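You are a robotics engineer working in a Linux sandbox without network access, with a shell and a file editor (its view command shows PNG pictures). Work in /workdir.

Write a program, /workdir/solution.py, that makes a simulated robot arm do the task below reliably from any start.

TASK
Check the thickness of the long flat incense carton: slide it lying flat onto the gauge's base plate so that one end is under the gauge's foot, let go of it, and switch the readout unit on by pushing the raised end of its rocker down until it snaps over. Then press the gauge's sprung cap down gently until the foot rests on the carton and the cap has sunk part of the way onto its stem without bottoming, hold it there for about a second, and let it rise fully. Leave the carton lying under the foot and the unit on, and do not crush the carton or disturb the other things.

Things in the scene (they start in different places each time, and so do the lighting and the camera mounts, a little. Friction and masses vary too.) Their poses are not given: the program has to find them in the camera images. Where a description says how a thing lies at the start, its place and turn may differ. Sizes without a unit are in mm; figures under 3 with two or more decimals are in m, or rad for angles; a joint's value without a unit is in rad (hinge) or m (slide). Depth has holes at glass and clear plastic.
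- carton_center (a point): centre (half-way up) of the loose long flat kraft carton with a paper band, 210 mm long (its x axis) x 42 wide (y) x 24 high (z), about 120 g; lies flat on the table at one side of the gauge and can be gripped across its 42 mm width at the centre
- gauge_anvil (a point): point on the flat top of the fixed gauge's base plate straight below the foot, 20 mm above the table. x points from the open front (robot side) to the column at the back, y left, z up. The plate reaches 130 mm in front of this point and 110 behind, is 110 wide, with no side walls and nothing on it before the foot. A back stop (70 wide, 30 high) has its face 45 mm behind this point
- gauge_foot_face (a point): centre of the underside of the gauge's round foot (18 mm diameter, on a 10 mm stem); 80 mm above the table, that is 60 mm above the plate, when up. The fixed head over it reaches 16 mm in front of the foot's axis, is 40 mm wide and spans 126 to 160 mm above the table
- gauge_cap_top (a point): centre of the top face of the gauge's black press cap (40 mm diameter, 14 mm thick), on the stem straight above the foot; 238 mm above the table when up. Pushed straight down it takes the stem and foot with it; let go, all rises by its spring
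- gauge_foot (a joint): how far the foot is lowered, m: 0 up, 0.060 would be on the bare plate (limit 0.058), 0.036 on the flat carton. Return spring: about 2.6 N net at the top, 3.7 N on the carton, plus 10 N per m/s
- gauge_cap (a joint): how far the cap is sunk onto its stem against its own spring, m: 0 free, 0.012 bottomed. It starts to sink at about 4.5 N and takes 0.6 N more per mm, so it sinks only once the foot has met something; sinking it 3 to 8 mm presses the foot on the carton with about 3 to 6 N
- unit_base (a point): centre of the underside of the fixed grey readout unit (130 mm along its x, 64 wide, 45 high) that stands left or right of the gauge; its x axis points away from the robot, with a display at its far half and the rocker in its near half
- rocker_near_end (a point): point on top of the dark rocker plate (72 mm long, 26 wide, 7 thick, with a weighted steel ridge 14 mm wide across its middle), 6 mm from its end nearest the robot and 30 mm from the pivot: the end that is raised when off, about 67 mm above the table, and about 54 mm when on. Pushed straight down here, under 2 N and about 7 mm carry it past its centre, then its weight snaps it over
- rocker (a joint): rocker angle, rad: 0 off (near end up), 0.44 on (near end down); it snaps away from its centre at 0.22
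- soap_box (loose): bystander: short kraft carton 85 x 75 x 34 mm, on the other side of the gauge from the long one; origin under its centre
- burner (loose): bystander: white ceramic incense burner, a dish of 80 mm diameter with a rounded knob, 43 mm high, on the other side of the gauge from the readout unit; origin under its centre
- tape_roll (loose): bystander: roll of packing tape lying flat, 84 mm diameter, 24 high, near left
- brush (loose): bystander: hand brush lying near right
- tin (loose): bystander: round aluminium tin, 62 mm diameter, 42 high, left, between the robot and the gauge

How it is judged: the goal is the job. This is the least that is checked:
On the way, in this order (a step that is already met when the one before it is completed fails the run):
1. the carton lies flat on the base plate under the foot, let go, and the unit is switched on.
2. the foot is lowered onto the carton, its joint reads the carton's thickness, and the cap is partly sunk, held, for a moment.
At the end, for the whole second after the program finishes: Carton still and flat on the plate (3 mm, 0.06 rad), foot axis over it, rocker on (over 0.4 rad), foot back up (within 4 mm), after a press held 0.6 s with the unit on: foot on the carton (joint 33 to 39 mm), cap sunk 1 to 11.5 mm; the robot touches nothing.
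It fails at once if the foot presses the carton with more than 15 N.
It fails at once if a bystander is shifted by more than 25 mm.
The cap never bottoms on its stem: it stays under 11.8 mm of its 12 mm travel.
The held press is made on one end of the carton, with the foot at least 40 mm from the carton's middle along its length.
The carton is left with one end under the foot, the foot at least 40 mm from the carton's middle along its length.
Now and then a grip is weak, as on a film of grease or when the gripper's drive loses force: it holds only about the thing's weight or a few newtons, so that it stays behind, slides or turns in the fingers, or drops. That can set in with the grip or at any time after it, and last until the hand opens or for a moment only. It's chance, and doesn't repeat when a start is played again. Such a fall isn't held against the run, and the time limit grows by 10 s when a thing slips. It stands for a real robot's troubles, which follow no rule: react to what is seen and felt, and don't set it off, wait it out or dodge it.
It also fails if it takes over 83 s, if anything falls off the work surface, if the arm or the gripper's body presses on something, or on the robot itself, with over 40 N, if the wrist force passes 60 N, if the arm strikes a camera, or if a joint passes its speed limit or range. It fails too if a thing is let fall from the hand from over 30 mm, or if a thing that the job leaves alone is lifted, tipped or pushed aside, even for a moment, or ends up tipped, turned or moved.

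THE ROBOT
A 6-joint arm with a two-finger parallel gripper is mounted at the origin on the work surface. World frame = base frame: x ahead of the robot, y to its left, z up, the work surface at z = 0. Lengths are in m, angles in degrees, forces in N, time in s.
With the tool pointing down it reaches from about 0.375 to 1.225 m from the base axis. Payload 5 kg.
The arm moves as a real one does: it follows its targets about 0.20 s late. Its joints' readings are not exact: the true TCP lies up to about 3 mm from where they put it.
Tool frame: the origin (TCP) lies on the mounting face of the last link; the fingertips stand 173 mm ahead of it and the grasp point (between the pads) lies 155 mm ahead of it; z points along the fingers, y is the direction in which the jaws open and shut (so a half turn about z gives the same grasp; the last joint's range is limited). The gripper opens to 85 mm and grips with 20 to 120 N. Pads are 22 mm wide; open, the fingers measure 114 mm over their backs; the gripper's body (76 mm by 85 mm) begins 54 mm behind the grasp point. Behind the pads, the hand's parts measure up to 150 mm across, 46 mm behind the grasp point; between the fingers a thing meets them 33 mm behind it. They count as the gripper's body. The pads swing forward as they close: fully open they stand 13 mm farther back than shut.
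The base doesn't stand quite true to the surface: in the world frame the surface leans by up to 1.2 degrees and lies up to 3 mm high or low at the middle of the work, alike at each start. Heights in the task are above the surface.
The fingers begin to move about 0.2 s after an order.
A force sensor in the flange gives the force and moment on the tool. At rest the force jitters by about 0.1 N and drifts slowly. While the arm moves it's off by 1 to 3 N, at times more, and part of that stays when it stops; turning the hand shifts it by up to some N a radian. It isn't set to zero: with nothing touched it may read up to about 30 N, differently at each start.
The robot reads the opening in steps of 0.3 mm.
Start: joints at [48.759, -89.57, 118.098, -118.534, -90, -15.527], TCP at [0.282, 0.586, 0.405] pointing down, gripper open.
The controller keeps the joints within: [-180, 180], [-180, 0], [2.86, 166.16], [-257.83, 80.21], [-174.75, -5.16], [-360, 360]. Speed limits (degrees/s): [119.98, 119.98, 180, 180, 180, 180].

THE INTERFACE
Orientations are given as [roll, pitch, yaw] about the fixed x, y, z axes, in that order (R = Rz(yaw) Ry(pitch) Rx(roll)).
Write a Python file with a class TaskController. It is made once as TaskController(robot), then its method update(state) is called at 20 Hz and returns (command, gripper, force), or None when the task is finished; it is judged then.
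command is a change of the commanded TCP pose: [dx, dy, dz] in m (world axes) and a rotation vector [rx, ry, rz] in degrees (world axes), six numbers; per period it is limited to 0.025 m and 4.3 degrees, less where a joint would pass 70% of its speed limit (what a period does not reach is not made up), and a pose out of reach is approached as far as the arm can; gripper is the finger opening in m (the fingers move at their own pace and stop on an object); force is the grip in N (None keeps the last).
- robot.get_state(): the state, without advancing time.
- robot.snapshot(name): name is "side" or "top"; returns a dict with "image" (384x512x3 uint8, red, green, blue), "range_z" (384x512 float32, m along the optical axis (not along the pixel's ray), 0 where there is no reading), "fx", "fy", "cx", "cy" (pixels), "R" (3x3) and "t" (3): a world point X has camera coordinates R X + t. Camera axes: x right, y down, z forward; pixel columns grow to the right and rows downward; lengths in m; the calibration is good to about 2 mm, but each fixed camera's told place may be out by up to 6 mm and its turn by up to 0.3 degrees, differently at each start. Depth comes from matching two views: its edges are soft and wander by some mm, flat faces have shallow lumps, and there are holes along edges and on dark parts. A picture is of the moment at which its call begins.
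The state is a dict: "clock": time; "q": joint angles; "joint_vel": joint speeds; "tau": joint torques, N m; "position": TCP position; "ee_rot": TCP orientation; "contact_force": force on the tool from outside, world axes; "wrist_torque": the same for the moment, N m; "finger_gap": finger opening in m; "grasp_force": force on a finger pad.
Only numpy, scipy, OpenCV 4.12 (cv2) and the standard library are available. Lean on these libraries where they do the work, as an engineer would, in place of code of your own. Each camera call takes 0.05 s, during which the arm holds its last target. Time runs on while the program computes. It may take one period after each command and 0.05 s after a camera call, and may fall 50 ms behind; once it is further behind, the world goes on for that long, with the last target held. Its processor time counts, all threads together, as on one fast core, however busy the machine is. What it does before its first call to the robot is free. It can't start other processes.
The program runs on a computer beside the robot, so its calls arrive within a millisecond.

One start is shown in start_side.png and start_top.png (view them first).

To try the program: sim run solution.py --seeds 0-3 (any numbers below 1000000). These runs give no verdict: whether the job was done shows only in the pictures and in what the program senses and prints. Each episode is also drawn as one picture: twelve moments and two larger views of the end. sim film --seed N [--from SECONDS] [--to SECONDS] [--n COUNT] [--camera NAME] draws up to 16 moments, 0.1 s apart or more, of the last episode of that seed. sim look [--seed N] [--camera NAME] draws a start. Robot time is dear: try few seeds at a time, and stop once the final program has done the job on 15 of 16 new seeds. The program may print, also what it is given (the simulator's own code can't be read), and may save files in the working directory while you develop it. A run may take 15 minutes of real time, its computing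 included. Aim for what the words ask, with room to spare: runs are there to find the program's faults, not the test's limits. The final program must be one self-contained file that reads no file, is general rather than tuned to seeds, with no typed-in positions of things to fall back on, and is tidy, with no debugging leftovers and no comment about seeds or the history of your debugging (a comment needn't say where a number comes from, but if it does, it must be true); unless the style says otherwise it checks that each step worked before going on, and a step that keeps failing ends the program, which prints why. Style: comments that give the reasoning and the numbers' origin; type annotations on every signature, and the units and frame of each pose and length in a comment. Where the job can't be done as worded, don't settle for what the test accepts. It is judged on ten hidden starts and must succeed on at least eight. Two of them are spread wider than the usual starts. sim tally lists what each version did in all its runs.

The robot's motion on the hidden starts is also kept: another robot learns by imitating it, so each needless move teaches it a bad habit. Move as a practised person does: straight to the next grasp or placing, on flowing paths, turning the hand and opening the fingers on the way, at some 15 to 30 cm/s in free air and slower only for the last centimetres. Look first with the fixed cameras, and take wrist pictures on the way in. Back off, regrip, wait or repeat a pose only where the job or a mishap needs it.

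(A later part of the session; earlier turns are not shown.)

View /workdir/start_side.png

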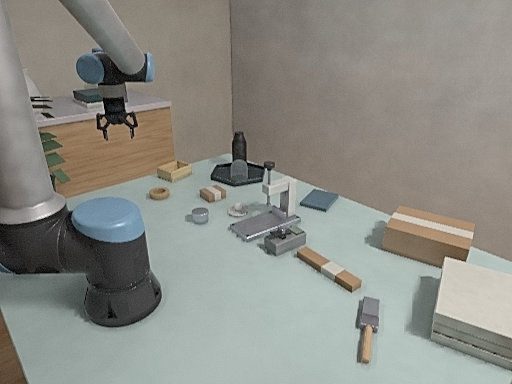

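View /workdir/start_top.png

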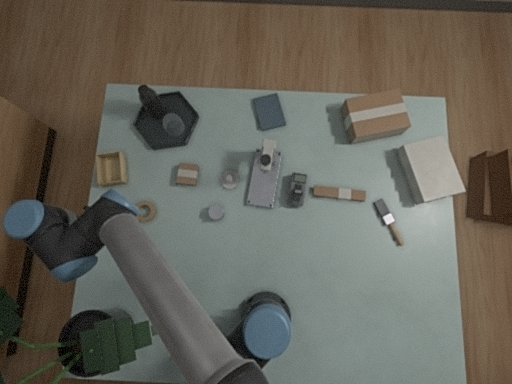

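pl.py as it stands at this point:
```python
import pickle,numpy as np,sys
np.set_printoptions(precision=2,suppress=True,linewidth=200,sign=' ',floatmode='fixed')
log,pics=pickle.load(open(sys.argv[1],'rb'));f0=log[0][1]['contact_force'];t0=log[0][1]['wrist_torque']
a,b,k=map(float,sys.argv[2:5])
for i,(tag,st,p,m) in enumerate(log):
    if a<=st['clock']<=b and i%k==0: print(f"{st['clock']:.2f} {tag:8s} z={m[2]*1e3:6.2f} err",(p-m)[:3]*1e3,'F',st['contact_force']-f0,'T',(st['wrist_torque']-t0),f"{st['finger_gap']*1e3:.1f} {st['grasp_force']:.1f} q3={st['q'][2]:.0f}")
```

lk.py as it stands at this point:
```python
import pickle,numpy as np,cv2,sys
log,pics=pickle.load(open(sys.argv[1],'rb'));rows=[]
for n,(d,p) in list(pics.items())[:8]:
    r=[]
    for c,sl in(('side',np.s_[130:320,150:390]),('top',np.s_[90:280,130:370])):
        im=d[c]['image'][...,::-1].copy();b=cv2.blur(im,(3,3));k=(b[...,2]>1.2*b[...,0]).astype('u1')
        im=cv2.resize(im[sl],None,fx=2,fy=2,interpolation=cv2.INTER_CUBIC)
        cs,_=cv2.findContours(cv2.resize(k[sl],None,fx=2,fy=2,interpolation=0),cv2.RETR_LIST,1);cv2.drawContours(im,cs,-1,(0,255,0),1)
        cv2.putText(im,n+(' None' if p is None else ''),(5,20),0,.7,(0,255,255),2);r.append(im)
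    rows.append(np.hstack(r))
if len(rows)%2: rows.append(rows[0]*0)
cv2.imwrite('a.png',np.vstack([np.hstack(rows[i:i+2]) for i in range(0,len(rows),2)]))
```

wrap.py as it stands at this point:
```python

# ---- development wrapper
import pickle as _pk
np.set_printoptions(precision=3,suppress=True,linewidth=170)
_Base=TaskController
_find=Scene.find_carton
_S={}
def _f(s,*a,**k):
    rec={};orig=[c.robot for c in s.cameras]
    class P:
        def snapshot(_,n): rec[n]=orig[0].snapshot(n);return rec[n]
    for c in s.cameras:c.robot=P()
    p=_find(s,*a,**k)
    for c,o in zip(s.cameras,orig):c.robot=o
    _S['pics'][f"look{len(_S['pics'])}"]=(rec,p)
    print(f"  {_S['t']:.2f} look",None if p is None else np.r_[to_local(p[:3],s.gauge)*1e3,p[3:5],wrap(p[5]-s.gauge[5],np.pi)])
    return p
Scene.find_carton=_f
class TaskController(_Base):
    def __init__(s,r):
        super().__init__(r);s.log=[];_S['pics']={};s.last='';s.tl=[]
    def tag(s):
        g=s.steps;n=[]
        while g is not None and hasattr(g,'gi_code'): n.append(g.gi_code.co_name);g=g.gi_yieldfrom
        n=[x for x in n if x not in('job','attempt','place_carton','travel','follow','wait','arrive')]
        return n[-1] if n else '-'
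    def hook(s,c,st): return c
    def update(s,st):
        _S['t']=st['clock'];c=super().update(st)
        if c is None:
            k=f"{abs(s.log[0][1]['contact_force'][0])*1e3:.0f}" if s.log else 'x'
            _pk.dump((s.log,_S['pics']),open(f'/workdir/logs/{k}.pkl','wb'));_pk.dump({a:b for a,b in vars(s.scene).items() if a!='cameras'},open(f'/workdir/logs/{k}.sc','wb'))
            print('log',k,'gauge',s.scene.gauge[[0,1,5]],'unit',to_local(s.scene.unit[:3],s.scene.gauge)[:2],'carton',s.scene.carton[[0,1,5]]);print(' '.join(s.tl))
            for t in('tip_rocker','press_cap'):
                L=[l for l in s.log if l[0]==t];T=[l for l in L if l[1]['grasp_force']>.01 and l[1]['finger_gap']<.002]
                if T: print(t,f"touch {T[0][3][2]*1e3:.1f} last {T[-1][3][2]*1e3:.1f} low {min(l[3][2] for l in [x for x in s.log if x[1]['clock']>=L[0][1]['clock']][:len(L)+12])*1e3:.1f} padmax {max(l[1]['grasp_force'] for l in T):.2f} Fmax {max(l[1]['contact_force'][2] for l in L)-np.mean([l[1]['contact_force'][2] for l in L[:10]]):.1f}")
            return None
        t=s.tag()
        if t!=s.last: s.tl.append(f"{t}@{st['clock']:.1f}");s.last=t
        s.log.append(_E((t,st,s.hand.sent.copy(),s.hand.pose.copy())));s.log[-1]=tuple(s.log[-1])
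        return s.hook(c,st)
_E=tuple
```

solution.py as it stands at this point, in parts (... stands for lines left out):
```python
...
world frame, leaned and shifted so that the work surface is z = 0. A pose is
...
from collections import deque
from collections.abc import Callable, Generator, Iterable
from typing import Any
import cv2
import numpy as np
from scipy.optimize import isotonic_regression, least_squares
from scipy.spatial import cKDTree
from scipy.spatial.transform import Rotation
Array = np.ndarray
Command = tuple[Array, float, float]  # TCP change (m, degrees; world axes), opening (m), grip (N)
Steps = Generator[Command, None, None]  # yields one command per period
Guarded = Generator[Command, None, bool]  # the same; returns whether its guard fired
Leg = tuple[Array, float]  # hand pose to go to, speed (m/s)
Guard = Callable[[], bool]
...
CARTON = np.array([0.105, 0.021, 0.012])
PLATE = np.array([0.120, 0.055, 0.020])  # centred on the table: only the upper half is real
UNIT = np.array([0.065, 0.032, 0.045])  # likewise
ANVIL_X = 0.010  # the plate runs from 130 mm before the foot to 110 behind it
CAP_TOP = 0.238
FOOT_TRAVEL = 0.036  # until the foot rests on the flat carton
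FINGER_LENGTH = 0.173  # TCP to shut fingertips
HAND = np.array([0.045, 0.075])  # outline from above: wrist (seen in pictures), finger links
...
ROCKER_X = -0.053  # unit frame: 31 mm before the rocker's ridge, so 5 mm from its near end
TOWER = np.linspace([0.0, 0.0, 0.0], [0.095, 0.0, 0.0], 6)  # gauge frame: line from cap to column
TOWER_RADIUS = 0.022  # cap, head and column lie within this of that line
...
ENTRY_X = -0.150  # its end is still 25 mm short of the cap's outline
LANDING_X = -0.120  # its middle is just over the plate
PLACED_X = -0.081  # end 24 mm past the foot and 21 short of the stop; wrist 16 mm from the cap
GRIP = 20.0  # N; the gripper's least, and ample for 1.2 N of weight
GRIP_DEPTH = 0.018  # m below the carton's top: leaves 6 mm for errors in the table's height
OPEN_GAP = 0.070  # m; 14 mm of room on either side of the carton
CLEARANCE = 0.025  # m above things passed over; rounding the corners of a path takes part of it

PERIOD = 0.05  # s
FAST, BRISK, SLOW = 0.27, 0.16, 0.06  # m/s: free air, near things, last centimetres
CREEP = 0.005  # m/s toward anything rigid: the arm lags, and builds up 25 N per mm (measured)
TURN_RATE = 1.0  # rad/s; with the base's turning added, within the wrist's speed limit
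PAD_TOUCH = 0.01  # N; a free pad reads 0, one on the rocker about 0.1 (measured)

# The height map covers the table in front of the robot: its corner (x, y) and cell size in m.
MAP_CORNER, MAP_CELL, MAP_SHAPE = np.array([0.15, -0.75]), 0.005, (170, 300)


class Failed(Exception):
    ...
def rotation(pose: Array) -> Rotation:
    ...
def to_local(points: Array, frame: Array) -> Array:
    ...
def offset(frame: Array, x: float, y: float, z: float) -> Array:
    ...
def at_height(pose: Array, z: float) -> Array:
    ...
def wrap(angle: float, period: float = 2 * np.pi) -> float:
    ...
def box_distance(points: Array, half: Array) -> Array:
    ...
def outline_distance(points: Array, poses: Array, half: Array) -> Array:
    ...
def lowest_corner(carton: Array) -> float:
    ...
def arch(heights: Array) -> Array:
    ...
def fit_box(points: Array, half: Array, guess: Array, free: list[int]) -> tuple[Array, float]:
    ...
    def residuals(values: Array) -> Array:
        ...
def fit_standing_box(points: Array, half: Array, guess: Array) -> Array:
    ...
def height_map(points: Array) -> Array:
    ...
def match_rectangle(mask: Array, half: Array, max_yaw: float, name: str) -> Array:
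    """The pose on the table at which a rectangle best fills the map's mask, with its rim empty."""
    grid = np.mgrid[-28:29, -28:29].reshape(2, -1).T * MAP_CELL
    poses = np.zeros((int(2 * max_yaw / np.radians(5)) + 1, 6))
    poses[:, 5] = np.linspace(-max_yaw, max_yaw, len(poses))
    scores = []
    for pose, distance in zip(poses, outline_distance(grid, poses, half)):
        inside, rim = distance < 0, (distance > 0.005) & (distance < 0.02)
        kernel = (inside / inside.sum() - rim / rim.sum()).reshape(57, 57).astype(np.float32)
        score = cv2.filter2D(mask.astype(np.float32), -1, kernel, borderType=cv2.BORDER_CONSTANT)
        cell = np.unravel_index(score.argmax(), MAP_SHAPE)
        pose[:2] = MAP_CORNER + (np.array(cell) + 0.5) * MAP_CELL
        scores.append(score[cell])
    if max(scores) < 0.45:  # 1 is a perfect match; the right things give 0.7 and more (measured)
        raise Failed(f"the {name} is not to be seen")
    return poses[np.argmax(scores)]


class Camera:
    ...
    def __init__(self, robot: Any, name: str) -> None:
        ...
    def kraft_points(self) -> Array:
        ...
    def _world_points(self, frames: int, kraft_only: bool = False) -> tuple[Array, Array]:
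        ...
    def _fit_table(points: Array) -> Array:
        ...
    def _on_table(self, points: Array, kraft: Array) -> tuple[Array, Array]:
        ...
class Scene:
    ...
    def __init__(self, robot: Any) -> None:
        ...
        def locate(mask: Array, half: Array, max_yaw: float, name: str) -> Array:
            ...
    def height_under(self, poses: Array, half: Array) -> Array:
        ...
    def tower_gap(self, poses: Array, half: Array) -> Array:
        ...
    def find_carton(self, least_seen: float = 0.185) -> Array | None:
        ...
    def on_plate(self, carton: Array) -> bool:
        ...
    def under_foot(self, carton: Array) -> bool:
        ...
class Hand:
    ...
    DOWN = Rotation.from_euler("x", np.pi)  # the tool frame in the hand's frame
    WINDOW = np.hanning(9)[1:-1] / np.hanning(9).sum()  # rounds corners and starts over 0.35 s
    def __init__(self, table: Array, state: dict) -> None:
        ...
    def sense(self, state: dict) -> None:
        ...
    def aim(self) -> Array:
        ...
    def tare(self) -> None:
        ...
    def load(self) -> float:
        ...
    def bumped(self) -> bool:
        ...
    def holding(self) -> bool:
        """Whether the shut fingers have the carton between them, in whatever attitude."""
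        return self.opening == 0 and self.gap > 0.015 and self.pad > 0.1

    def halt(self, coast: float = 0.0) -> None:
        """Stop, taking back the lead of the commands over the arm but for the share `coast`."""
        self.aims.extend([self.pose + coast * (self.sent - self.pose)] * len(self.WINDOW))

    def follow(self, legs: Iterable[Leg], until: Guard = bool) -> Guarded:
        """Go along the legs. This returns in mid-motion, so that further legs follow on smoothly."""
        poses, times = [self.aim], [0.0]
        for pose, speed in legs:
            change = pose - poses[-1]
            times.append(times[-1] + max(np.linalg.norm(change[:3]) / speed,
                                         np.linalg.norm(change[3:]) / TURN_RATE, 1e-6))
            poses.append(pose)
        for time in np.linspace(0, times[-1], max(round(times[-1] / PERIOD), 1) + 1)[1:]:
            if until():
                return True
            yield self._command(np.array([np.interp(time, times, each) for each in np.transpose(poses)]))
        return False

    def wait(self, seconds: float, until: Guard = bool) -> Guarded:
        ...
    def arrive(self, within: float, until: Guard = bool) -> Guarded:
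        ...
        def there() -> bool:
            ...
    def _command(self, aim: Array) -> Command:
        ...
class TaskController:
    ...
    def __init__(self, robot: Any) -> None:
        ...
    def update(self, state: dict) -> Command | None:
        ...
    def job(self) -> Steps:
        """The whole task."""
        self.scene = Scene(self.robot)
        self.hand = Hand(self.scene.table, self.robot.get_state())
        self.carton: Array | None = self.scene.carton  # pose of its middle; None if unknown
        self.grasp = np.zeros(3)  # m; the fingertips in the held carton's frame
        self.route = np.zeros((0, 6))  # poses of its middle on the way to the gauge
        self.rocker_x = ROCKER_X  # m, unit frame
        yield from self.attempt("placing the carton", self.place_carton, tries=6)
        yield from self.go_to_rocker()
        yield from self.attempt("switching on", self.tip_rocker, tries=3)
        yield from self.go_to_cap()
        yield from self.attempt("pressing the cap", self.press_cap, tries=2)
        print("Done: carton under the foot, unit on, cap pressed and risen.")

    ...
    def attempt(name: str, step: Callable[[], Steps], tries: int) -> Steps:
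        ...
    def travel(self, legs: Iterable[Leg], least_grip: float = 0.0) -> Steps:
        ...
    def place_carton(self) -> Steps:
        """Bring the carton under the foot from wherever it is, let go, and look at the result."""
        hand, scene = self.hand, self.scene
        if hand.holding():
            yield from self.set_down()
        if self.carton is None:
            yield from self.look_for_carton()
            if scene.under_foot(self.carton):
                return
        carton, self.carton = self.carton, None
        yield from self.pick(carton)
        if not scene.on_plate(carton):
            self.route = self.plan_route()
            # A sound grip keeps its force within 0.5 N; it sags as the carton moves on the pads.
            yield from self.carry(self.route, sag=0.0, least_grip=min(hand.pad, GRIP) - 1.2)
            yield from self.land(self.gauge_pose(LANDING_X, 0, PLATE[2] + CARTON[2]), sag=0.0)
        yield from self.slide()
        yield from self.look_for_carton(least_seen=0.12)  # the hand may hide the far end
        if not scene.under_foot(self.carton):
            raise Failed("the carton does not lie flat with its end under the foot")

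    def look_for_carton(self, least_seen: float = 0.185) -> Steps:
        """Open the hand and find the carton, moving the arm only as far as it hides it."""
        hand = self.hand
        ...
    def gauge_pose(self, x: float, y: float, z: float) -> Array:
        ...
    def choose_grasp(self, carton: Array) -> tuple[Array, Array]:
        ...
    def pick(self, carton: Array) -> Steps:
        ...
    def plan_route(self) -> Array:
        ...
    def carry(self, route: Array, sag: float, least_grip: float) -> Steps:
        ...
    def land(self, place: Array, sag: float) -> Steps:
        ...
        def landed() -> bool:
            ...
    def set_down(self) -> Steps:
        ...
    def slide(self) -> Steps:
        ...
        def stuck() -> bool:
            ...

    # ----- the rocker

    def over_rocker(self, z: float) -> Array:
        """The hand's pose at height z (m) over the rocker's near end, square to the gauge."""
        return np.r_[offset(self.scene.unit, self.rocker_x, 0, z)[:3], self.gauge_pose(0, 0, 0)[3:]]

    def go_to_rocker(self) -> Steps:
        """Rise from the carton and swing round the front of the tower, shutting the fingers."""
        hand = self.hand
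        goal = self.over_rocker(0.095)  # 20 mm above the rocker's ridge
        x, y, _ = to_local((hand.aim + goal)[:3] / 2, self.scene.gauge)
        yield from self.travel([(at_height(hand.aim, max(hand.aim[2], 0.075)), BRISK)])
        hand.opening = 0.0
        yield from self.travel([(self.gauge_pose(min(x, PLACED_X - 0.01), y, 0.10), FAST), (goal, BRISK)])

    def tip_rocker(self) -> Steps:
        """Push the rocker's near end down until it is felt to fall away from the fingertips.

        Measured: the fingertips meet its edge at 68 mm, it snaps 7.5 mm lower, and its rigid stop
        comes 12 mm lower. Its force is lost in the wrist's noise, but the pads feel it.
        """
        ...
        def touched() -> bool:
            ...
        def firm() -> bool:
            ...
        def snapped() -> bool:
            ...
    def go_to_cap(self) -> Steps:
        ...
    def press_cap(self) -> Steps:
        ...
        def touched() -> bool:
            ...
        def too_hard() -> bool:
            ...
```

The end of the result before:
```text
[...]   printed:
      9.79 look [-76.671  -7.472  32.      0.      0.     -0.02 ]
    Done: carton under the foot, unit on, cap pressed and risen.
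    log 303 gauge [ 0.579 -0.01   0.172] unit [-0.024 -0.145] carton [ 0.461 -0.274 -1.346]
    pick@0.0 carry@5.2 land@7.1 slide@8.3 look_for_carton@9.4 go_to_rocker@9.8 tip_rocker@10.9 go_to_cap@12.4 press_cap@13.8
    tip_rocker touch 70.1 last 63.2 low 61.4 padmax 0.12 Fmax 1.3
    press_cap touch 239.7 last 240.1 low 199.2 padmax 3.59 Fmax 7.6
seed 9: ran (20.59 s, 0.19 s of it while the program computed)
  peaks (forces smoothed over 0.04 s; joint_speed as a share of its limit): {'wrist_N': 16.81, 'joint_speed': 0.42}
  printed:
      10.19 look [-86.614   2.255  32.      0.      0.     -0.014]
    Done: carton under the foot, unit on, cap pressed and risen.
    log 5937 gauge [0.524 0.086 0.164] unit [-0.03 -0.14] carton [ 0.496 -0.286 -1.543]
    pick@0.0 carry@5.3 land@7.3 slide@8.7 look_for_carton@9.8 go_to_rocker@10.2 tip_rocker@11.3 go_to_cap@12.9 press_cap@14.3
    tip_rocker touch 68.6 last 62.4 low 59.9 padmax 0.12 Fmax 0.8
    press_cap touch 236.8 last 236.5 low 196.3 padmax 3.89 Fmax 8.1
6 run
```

```bash
cd /workdir; ls -t pics | head -8; cat > clr.py <<'E'
import pickle,sys,numpy as np,solution as S,cv2
def report(k):
    log,_=pickle.load(open(f'logs/{k}.pkl','rb'));sc=pickle.load(open(f'logs/{k}.sc','rb'));g=sc['gauge']
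    th=np.linspace(0,6.3,24);T=[[.02*np.cos(a),.02*np.sin(a),z] for a in th for z in(.224,.238)]+[[x,y,z] for x in np.linspace(-.016,.11,14) for y in(-.02,0,.02) for z in(.126,.16)]+[[.009*np.cos(a),.009*np.sin(a),z] for a in th for z in(.08,.1,.19)]
    T=g[:3]+S.rotation(g).apply(T);out={}
    for tag,st,p,m in log:
        L=S.to_local(T,m);w=.075 if st['finger_gap']>.03 else .066
        d=min(S.box_distance(L-[0,0,.09],np.array([.02,w,.03])).min(),S.box_distance(L-[0,0,.125],np.array([.038,.043,.053])).min(),np.hypot(np.maximum(np.hypot(L[:,0],L[:,1])-.045,0),np.maximum(.173-L[:,2],0)).min())
        F=np.array([.011,st['finger_gap']/2+.014,.03])
        if tag!='press_cap': d=min(d,S.box_distance(L-[0,0,.03],F).min())
        o=S.to_local(sc['things'],m);e=S.box_distance(o-[0,0,.03],F).min()
        if tag in('carry','land','slide'):
            d=min(d,S.box_distance(L-[0,0,.006],S.CARTON).min())
            if tag=='carry': e=S.box_distance(o-[0,0,.006],S.CARTON).min()
        a=out.setdefault(tag,[9,9]);a[0]=min(a[0],d);a[1]=min(a[1],e)
    print(k,' '.join(f'{t}:{a[0]*1e3:.0f}/{a[1]*1e3:.0f}' for t,a in out.items() if t in('pick','carry','slide','go_to_rocker','tip_rocker','go_to_cap')))
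    return log
for k in sys.argv[1:]: log=report(k)
P=np.array([l[3][:3] for l in log]);t=np.array([l[1]['clock'] for l in log]);v=np.linalg.norm(np.diff(P,axis=0),axis=1)/np.diff(t)
im=np.full((330,1500,3),255,'u1')
for y,c in((v,(200,0,0)),(P[1:,2],(0,0,200))): cv2.polylines(im,[np.c_[t[1:]*1480/t[-1],320-y*1000].astype('i4')],False,c,1,16)
for y in(0,.1,.2,.3): cv2.line(im,(0,int(320-y*1000)),(1500,int(320-y*1000)),(200,200,200))
cv2.imwrite('b.png',im)
E
python3 clr.py 13762 2502 5858 3238 5937 6103 459 5464 303
```

View /workdir/b.png

```text
film_24_9.png
film_24_8.png
film_24_7.png
film_24_6.png
film_24_5.png
film_24_4.png
part_0_1.png
film_18_3.png
13762 pick:63/37 carry:61/22 slide:22/-0 go_to_rocker:16/-0 tip_rocker:45/-5 go_to_cap:34/-6
2502 pick:282/27 carry:68/24 slide:22/1 go_to_rocker:16/1 tip_rocker:44/-4 go_to_cap:33/-6
5858 pick:58/33 carry:39/21 slide:22/2 go_to_rocker:16/2 tip_rocker:41/-7 go_to_cap:33/-8
3238 pick:198/46 carry:57/24 slide:22/3 go_to_rocker:16/3 tip_rocker:38/-7 go_to_cap:33/-9
5937 pick:52/103 carry:42/21 slide:22/0 go_to_rocker:16/-2 tip_rocker:45/-7 go_to_cap:33/-9
6103 pick:85/63 carry:57/23 slide:22/1 go_to_rocker:16/2 tip_rocker:45/-6 go_to_cap:33/-7
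459 pick:67/59 carry:46/24 slide:22/0 go_to_rocker:16/1 tip_rocker:49/-6 go_to_cap:35/-7
5464 pick:327/13 carry:43/22 slide:22/1 go_to_rocker:16/0 tip_rocker:44/-5 go_to_cap:34/-7
303 pick:72/37 carry:56/22 slide:22/1 go_to_rocker:16/1 tip_rocker:43/-6 go_to_cap:33/-8
```

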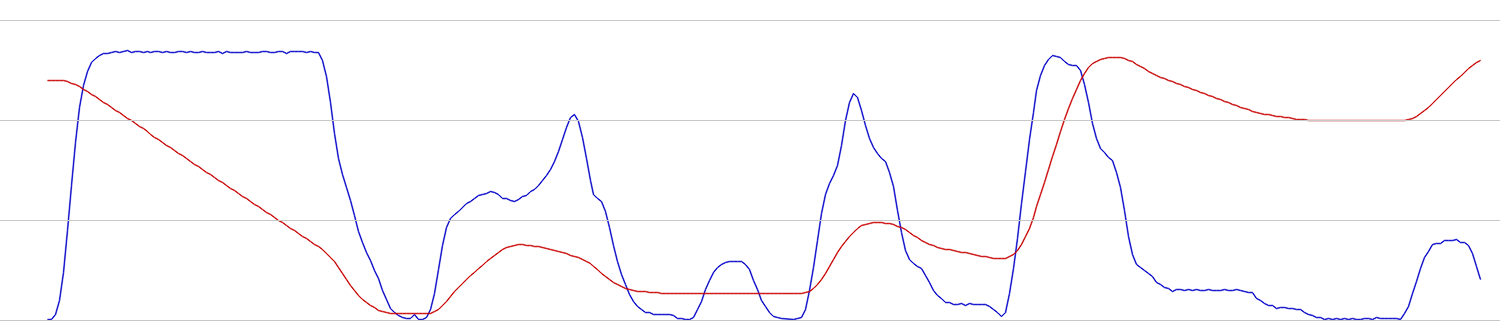

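View /workdir/pics/film_24_8.png

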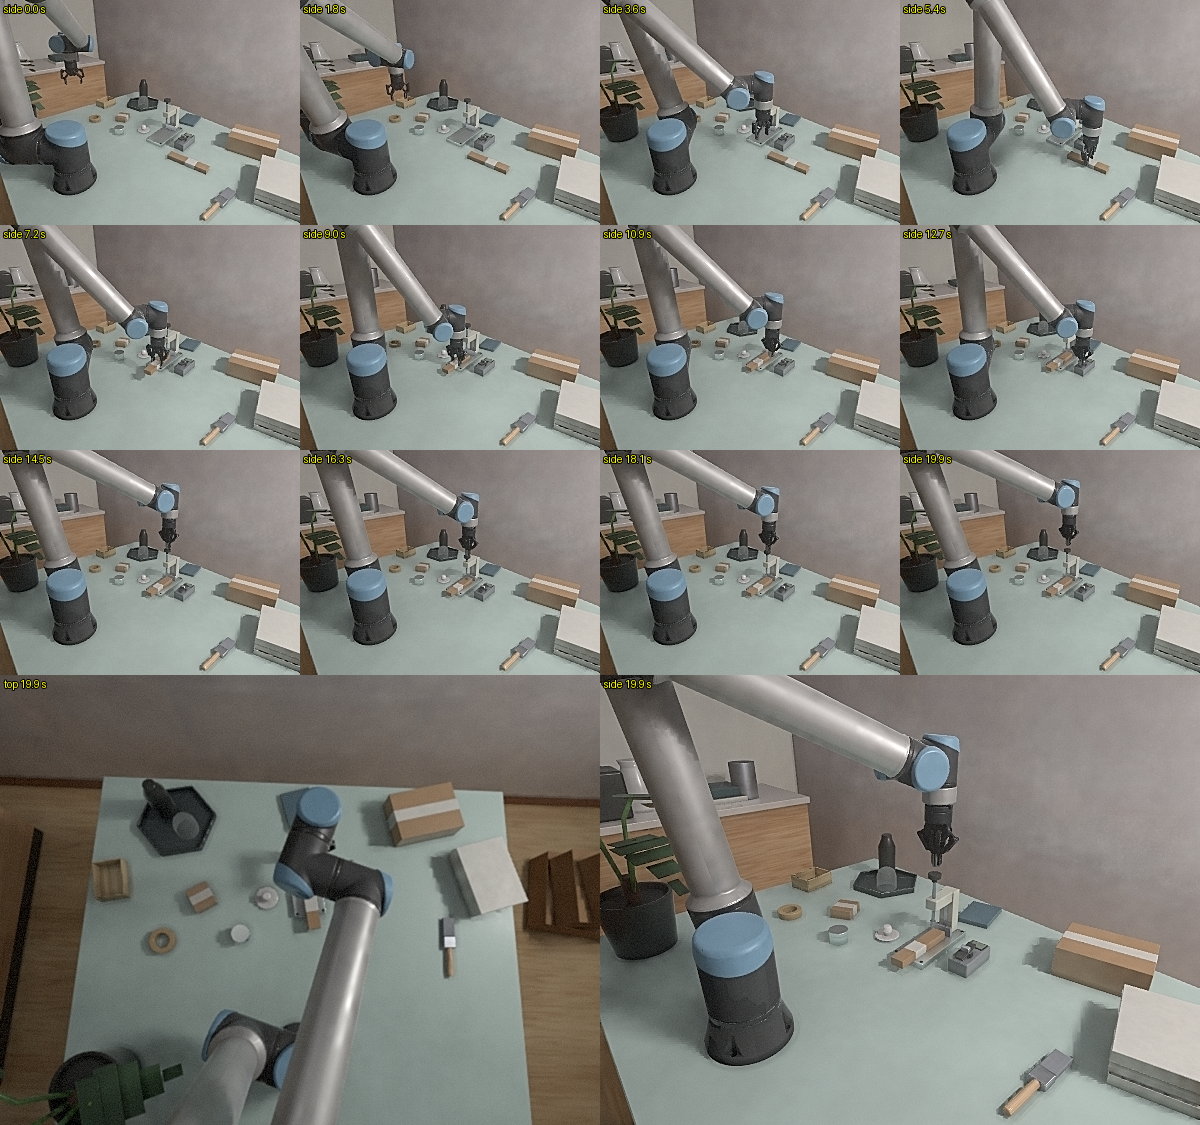

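```bash
cd /workdir; python3 - <<'E'
s=open('solution.py').read()
def rep(a,b):
    global s
    assert s.count(a)==1,(s.count(a),a)
    s=s.replace(a,b)
rep("TURN_RATE = 1.0 ","TURN_RATE = 1.2 ")
rep("/ 0.055)","/ 0.065)")
rep("the right things give 0.7 and more","the right things give 0.8 and more")
rep('''        if not scene.under_foot(self.carton):
            raise Failed("the carton does''','''        if not scene.under_foot(self.carton):
            if scene.on_plate(self.carton):
                # The jaws centred it, so any sideways miss is the cameras' error against the arm.
                miss = np.clip(to_local(self.carton[:3], hand.pose)[1], -0.012, 0.012)
                hand.recalibrate(rotation(hand.pose).apply([0, miss, 0]))
            raise Failed("the carton does''')
rep('''    def follow(self''','''    def recalibrate(self, error: Array) -> None:
        """Take note that the hand, at rest, is `error` (m) from where it was thought to be."""
        self.table = offset(self.table, *-error)
        self.pose, self.sent = (pose + np.r_[error, 0, 0, 0] for pose in (self.pose, self.sent))
        self.halt(coast=1.0)

    def follow(self''')
open('solution.py','w').write(s)
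E
cat > drop.py <<'E'

_B2=TaskController
class TaskController(_B2):
    t0=None
    def hook(s,c,st):
        k=f"{abs(s.log[0][1]['contact_force'][0])*1e3:.0f}"
        y=abs(to_local(s.hand.pose[:3],s.scene.gauge)[1])
        if s.t0 is None and s.last in('carry','land') and y<DROP.get(k,.15): s.t0=st['clock'];print('DROP',s.t0)
        if s.t0 is not None and st['clock']<s.t0+.19: return c[0],.055,c[2]
        return c
E
(cat solution.py wrap.py drop.py; echo "DROP={'303':.18,'459':.17,'5937':.085,'2502':.31}") > dev.py; for s in 8 2 9 5; do sim run dev.py --seeds $s | grep -v '^1 run' ; done
```

```text
seed 8: ran (24.92 s, 0.22 s of it while the program computed)
  peaks (forces smoothed over 0.04 s; joint_speed as a share of its limit): {'wrist_N': 14.67, 'joint_speed': 0.48}
  printed:
    DROP 6.1667
    Trouble placing the carton: the carton slipped.
      7.52 look [-159.33  -132.532   12.       0.       0.       0.607]
    Trouble placing the carton: the hand bumped into something.
      9.47 look [-157.364 -135.874   12.       0.       0.       0.677]
    Trouble placing the carton: the hand bumped into something.
      10.27 look [-156.769 -134.834   12.       0.       0.       0.654]
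      14.27 look None
      15.07 look [-75.694  -6.148  32.      0.      0.      0.009]
    Done: carton under the foot, unit on, cap pressed and risen.
    log 303 gauge [ 0.579 -0.01   0.172] unit [-0.024 -0.145] carton [ 0.461 -0.274 -1.346]
    pick@0.0 carry@5.2 look_for_carton@6.9 pick@7.5 carry@9.0 land@11.5 slide@12.8 look_for_carton@13.9 go_to_rocker@15.1 tip_rocker@16.0 go_to_cap@17.4 press_cap@18.8
    tip_rocker touch 70.1 last 63.2 low 61.5 padmax 0.12 Fmax 1.6
    press_cap touch 239.7 last 240.0 low 199.2 padmax 3.60 Fmax 7.1
seed 8 drawn, picture: /workdir/pics/film_25_8.png
seed 2: ran (23.39 s, 0.19 s of it while the program computed)
  peaks (forces smoothed over 0.04 s; joint_speed as a share of its limit): {'wrist_N': 17.65, 'joint_speed': 0.53}
  printed:
    DROP 6.3917
    Trouble placing the carton: the carton slipped.
      7.74 look [-135.807  -87.959   12.       0.       0.       0.102]
      12.79 look [-81.89    2.178  32.      0.      0.     -0.031]
    Done: carton under the foot, unit on, cap pressed and risen.
    log 459 gauge [ 0.581  0.079 -0.241] unit [-0.041  0.145] carton [ 0.498 -0.246  1.312]
    pick@0.0 carry@5.0 look_for_carton@7.1 pick@7.7 carry@9.2 land@9.9 slide@11.3 look_for_carton@12.4 go_to_rocker@12.8 tip_rocker@13.9 go_to_cap@15.6 press_cap@17.1
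    tip_rocker touch 67.1 last 60.2 low 58.5 padmax 0.14 Fmax 1.3
    press_cap touch 236.7 last 236.0 low 194.8 padmax 3.92 Fmax 8.0
seed 2 drawn, picture: /workdir/pics/film_26_2.png
seed 9: ran (23.01 s, 0.21 s of it while the program computed)
  peaks (forces smoothed over 0.04 s; joint_speed as a share of its limit): {'wrist_N': 16.82, 'joint_speed': 0.47}
  printed:
    DROP 7.0083
    Trouble placing the carton: the carton slipped out.
      7.56 look [-160.837  -18.628   25.758   -0.047   -0.14     0.026]
      12.61 look [-83.069   2.443  32.      0.      0.     -0.021]
    Done: carton under the foot, unit on, cap pressed and risen.
    log 5937 gauge [0.524 0.086 0.164] unit [-0.03 -0.14] carton [ 0.496 -0.286 -1.543]
    pick@0.0 carry@5.4 land@7.1 look_for_carton@7.3 pick@7.6 carry@9.1 land@9.4 slide@11.2 look_for_carton@12.3 go_to_rocker@12.6 tip_rocker@13.8 go_to_cap@15.3 press_cap@16.8
    tip_rocker touch 68.6 last 62.4 low 60.0 padmax 0.12 Fmax 0.9
    press_cap touch 236.8 last 236.5 low 196.4 padmax 3.88 Fmax 8.4
seed 9 drawn, picture: /workdir/pics/film_27_9.png
seed 5: ran (22.47 s, 0.22 s of it while the program computed)
  peaks (forces smoothed over 0.04 s; joint_speed as a share of its limit): {'wrist_N': 3.93, 'joint_speed': 0.3}
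  printed:
    DROP 4.0667
    Trouble placing the carton: the carton slipped.
      5.42 look [-71.564 248.964  20.729   1.506  -0.006   1.296]
    Trouble placing the carton: the grip is 24 mm wide with 19 N.
      7.47 look None
      8.27 look [-71.049 250.12   20.08   -1.491  -0.005   1.266]
    Trouble placing the carton: the grip is 24 mm wide with 21 N.
      11.02 look None
      11.82 look [-75.27  247.439  21.878   1.183  -0.002   1.325]
    Trouble placing the carton: the grip is 24 mm wide with 19 N.
      14.52 look None
      15.32 look [-74.009 248.327  20.616  -1.561   0.004   1.306]
    Trouble placing the carton: the grip is 24 mm wide with 21 N.
      18.07 look None
      18.87 look [-73.57  250.178  20.126  -1.563  -0.01    1.31 ]
    Trouble placing the carton: the grip is 24 mm wide with 20 N.
    Giving up: placing the carton failed 6 times.
    log 2502 gauge [ 0.555 -0.012 -0.137] unit [-0.048 -0.145] carton [ 0.537  0.337 -1.43 ]
    pick@0.0 carry@3.4 look_for_carton@4.8 pick@5.4 look_for_carton@7.0 pick@8.3 look_for_carton@10.6 pick@11.8 look_for_carton@14.1 pick@15.3 look_for_carton@17.6 pick@18.9
seed 5 drawn, picture: /workdir/pics/film_28_5.png
```

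```bash
cd /workdir; python3 pl.py logs/303.pkl 7.4 11 1 | cut -c1-130; python3 lk.py logs/303.pkl
```

View /workdir/a.png

```text
7.42 look_for_carton z= 73.07 err [ 0.04  0.01  0.04] F [-1.48  2.12 -0.40] T [ 0.08  0.01 -0.05] 43.1 0.0 q3=144
7.47 look_for_carton z= 73.09 err [ 0.01  0.02  0.02] F [-1.46  2.33 -0.40] T [ 0.10 -0.00 -0.04] 50.5 0.0 q3=144
7.52 pick     z= 73.08 err [ 0.06 -0.38 -0.11] F [-1.46  2.01 -0.74] T [ 0.09 -0.00 -0.04] 58.0 0.0 q3=144
7.67 pick     z= 73.06 err [ 0.19 -1.69 -0.91] F [-1.38  1.79 -0.58] T [ 0.10 -0.00 -0.05] 70.1 0.0 q3=144
7.72 pick     z= 73.09 err [ 0.46 -3.85 -3.18] F [-1.50  2.42 -0.29] T [ 0.11  0.01 -0.05] 70.1 0.0 q3=144
7.77 pick     z= 72.96 err [ 0.76 -6.34 -7.27] F [-1.48  2.73  0.10] T [ 0.12 -0.00 -0.06] 70.1 0.0 q3=144
7.82 pick     z= 72.66 err [  0.86  -7.94 -13.21] F [-1.40  2.53  0.87] T [ 0.14  0.03 -0.04] 70.1 0.0 q3=144
7.87 pick     z= 71.54 err [  0.89  -8.18 -19.82] F [-1.63  3.10  0.87] T [ 0.15  0.04 -0.04] 70.1 0.0 q3=144
7.92 pick     z= 69.44 err [  0.68  -6.93 -25.97] F [-1.64  1.91  0.69] T [ 0.12  0.03 -0.05] 70.1 0.0 q3=144
7.97 pick     z= 65.99 err [  0.34  -5.05 -30.21] F [-1.86  2.31  1.76] T [ 0.06  0.01 -0.06] 70.1 0.0 q3=144
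8.02 pick     z= 61.08 err [  0.05  -3.25 -31.77] F [-1.87  2.78  1.75] T [ 0.05  0.02 -0.04] 70.1 0.0 q3=145
8.07 pick     z= 54.95 err [ -0.15  -1.92 -30.67] F [-1.77  2.16  0.52] T [ 0.05  0.01 -0.02] 70.1 0.0 q3=145
8.12 pick     z= 48.15 err [ -0.17  -1.10 -27.65] F [-2.69  2.71  0.55] T [ 0.07  0.02 -0.04] 70.1 0.0 q3=145
8.17 pick     z= 41.36 err [ -0.13  -0.58 -23.94] F [-2.40  1.30  0.84] T [ 0.08  0.02 -0.06] 70.1 0.0 q3=145
8.22 pick     z= 35.18 err [ -0.16  -0.25 -20.60] F [-2.59  0.91  0.38] T [ 0.05  0.01 -0.04] 70.1 0.0 q3=146
8.27 pick     z= 29.69 err [ -0.06  -0.13 -17.87] F [-1.37  2.09 -0.19] T [ 0.09  0.02 -0.07] 70.1 0.0 q3=146
8.32 pick     z= 25.06 err [ -0.01  -0.08 -15.64] F [-1.65  2.51  0.55] T [ 0.09  0.01 -0.04] 70.1 0.0 q3=146
8.37 pick     z= 21.15 err [ -0.04  -0.01 -13.51] F [-1.70  2.74 -0.64] T [ 0.12  0.01 -0.02] 70.1 0.0 q3=146
8.42 pick     z= 17.66 err [ -0.01   0.00 -11.09] F [-1.38  2.51 -0.28] T [ 0.09  0.01 -0.05] 70.1 0.0 q3=146
8.47 pick     z= 14.63 err [-0.01  0.02 -8.53] F [-1.24  2.63 -0.25] T [ 0.08  0.02 -0.04] 70.1 0.0 q3=146
8.52 pick     z= 12.03 err [ 0.02  0.02 -6.03] F [-2.10  2.32 -0.07] T [ 0.07  0.01 -0.04] 70.1 0.0 q3=146
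8.57 pick     z=  9.98 err [ 0.05 -0.03 -3.98] F [-2.29  1.70 -0.26] T [ 0.10  0.01 -0.04] 70.1 0.0 q3=147
8.62 pick     z=  8.53 err [ 0.01 -0.02 -2.53] F [-1.51  1.75  0.79] T [ 0.07  0.01 -0.05] 70.1 0.0 q3=147
8.67 pick     z=  7.48 err [ 0.09 -0.00 -1.48] F [-1.45  2.17 -0.13] T [ 0.09  0.03 -0.03] 70.1 0.0 q3=147
8.72 pick     z=  6.85 err [ 0.07 -0.00 -0.85] F [-1.06  2.18  0.33] T [ 0.08  0.01 -0.04] 70.1 0.0 q3=147
8.77 pick     z=  6.50 err [ 0.02  0.03 -0.50] F [-1.46  2.56  0.58] T [ 0.08  0.03 -0.06] 70.1 0.0 q3=147
8.82 pick     z=  6.26 err [ 0.01  0.01 -0.26] F [-1.37  2.62  0.10] T [ 0.08  0.03 -0.05] 64.4 0.0 q3=147
8.87 pick     z=  6.12 err [ 0.04 -0.02 -0.12] F [-1.56  2.77  0.46] T [ 0.07  0.03 -0.05] 57.0 0.0 q3=147
8.92 pick     z=  6.08 err [ 0.02  0.02 -0.08] F [-1.36  2.67  0.89] T [ 0.13  0.05 -0.06] 49.5 0.2 q3=147
8.97 carry    z=  6.00 err [ 0.00  0.00  0.00] F [-5.36  4.61 20.20] T [ 0.58  1.13  0.36] 42.1 19.8 q3=147
9.02 carry    z=  6.11 err [-0.06  0.08 -0.12] F [-5.79  5.17 12.21] T [ 0.97  1.36  0.28] 42.1 18.7 q3=147
9.07 carry    z=  6.11 err [-0.06  0.07 -0.11] F [-5.78  5.20 11.20] T [ 0.91  1.31  0.29] 42.1 18.8 q3=147
9.12 carry    z=  6.12 err [-0.08  0.09 -0.12] F [-5.52  4.72 10.93] T [ 0.87  1.27  0.29] 42.1 18.9 q3=147
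9.17 carry    z=  6.09 err [-0.06  0.10 -0.10] F [-5.46  4.84 10.87] T [ 0.83  1.24  0.27] 42.1 18.9 q3=147
9.22 carry    z=  6.08 err [-0.02  0.07 -0.09] F [-5.58  4.55 10.64] T [ 0.81  1.24  0.28] 42.1 18.9 q3=147
9.27 carry    z=  6.08 err [-0.03  0.07 -0.08] F [-5.49  4.78 10.68] T [ 0.81  1.22  0.28] 42.1 18.9 q3=147
9.32 carry    z=  6.09 err [-0.03  0.04 -0.09] F [-5.27  4.65 10.55] T [ 0.80  1.22  0.28] 42.1 18.9 q3=147
9.37 carry    z=  6.14 err [-0.07  0.10 -0.14] F [-5.32  4.42 10.31] T [ 0.80  1.22  0.28] 42.1 18.9 q3=147
9.42 carry    z=  6.10 err [-0.06  0.10 -0.10] F [-5.41  4.63 10.33] T [ 0.79  1.19  0.27] 42.1 18.9 q3=147
9.47 carry    z=  6.14 err [-0.07  0.09  0.16] F [-5.28  4.81 10.37] T [ 0.81  1.21  0.29] 42.1 18.9 q3=147
9.62 carry    z=  6.11 err [-0.05  0.08  1.51] F [-5.17  4.54 10.50] T [ 0.81  1.20  0.27] 42.1 18.9 q3=147
9.67 carry    z=  6.14 err [-0.05  0.08  4.54] F [-4.51  4.10  8.79] T [ 0.68  1.03  0.30] 42.1 19.1 q3=147
9.72 carry    z=  6.25 err [-0.01  0.03  9.52] F [-2.88  4.11  1.68] T [ 0.70  0.45  0.20] 41.8 20.0 q3=147
9.77 carry    z=  6.63 err [ 0.00  0.00  0.00] F [-1.70  3.48 -1.44] T [ 0.45  0.29  0.05] 41.8 20.2 q3=147
9.82 carry    z=  8.03 err [ 0.08 -0.01 -1.39] F [-2.36  2.70 -1.83] T [ 0.29  0.32  0.04] 41.8 20.2 q3=147
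9.87 carry    z=  9.62 err [-0.03  0.00 -2.99] F [-3.35  3.65  0.06] T [ 0.42  0.51  0.10] 41.8 20.6 q3=147
9.92 carry    z=  9.39 err [-0.06  0.02 -2.76] F [-2.74  3.81 -1.34] T [ 0.38  0.43  0.09] 41.8 20.5 q3=147
9.97 carry    z=  8.55 err [ 0.01 -0.04 -1.92] F [-2.61  3.01 -0.77] T [ 0.31  0.32  0.04] 41.8 20.4 q3=147
10.02 carry    z=  7.77 err [ 0.11 -0.09 -1.14] F [-2.78  2.91 -0.44] T [ 0.30  0.24  0.03] 41.8 20.3 q3=147
10.07 carry    z=  7.29 err [ 0.11 -0.07 -0.66] F [-2.97  2.96 -0.22] T [ 0.27  0.20  0.02] 41.8 20.2 q3=147
10.12 carry    z=  6.98 err [ 0.11 -0.12 -0.35] F [-3.09  3.00 -0.40] T [ 0.26  0.20  0.02] 41.8 20.2 q3=147
10.17 carry    z=  6.80 err [ 0.10 -0.07 -0.17] F [-3.01  3.08 -0.16] T [ 0.25  0.19  0.01] 41.8 20.2 q3=147
10.22 carry    z=  6.70 err [ 0.09 -0.10 -0.06] F [-2.76  2.60 -0.01] T [ 0.25  0.19  0.03] 41.8 20.2 q3=147
10.27 carry    z=  6.62 err [ 0.12 -0.10  0.31] F [-2.93  2.90  0.02] T [ 0.25  0.20  0.04] 41.8 20.2 q3=147
10.42 carry    z=  6.55 err [ 0.13 -0.09  1.70] F [-2.79  2.88  0.10] T [ 0.26  0.20  0.01] 41.8 20.2 q3=147
10.47 carry    z=  6.56 err [ 0.13 -0.09  4.75] F [-2.73  2.60 -0.44] T [ 0.24  0.20  0.01] 41.8 20.2 q3=147
10.52 carry    z=  6.68 err [ 0.21 -0.15  9.72] F [-2.55  2.51 -0.57] T [ 0.24  0.16 -0.00] 41.8 20.1 q3=147
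10.57 carry    z=  7.25 err [ 0.27 -0.21 15.99] F [-2.75  2.69 -1.38] T [ 0.19  0.15 -0.01] 41.8 20.1 q3=147
10.62 carry    z=  8.70 err [ 0.30 -0.21 22.39] F [-1.70  2.44 -1.46] T [ 0.12  0.11 -0.03] 41.8 20.1 q3=147
10.67 carry    z= 11.32 err [ 0.37 -0.30 27.92] F [-1.90  3.26 -1.66] T [ 0.12  0.10 -0.03] 41.8 20.1 q3=147
10.72 carry    z= 15.40 err [ 0.35 -0.26 32.01] F [-1.74  1.82 -2.44] T [ 0.15  0.11 -0.02] 41.8 20.2 q3=146
10.77 carry    z= 20.79 err [ 0.30 -0.21 34.77] F [-1.97  2.19 -3.23] T [ 0.20  0.17 -0.01] 41.8 20.3 q3=146
10.82 carry    z= 27.15 err [ 0.23 -0.13 36.47] F [-2.39  2.62 -2.37] T [ 0.25  0.24  0.03] 41.8 20.4 q3=146
10.87 carry    z= 34.24 err [  0.06   0.62  36.88] F [-2.41  2.89 -3.39] T [ 0.29  0.27  0.04] 41.8 20.5 q3=146
10.92 carry    z= 41.75 err [-0.36  2.69 35.53] F [-3.50  2.92 -1.99] T [ 0.31  0.27  0.04] 41.8 20.5 q3=145
10.97 carry    z= 49.47 err [-1.12  6.80 31.92] F [-3.78  2.91 -1.74] T [ 0.21  0.20  0.01] 41.8 20.3 q3=145
```

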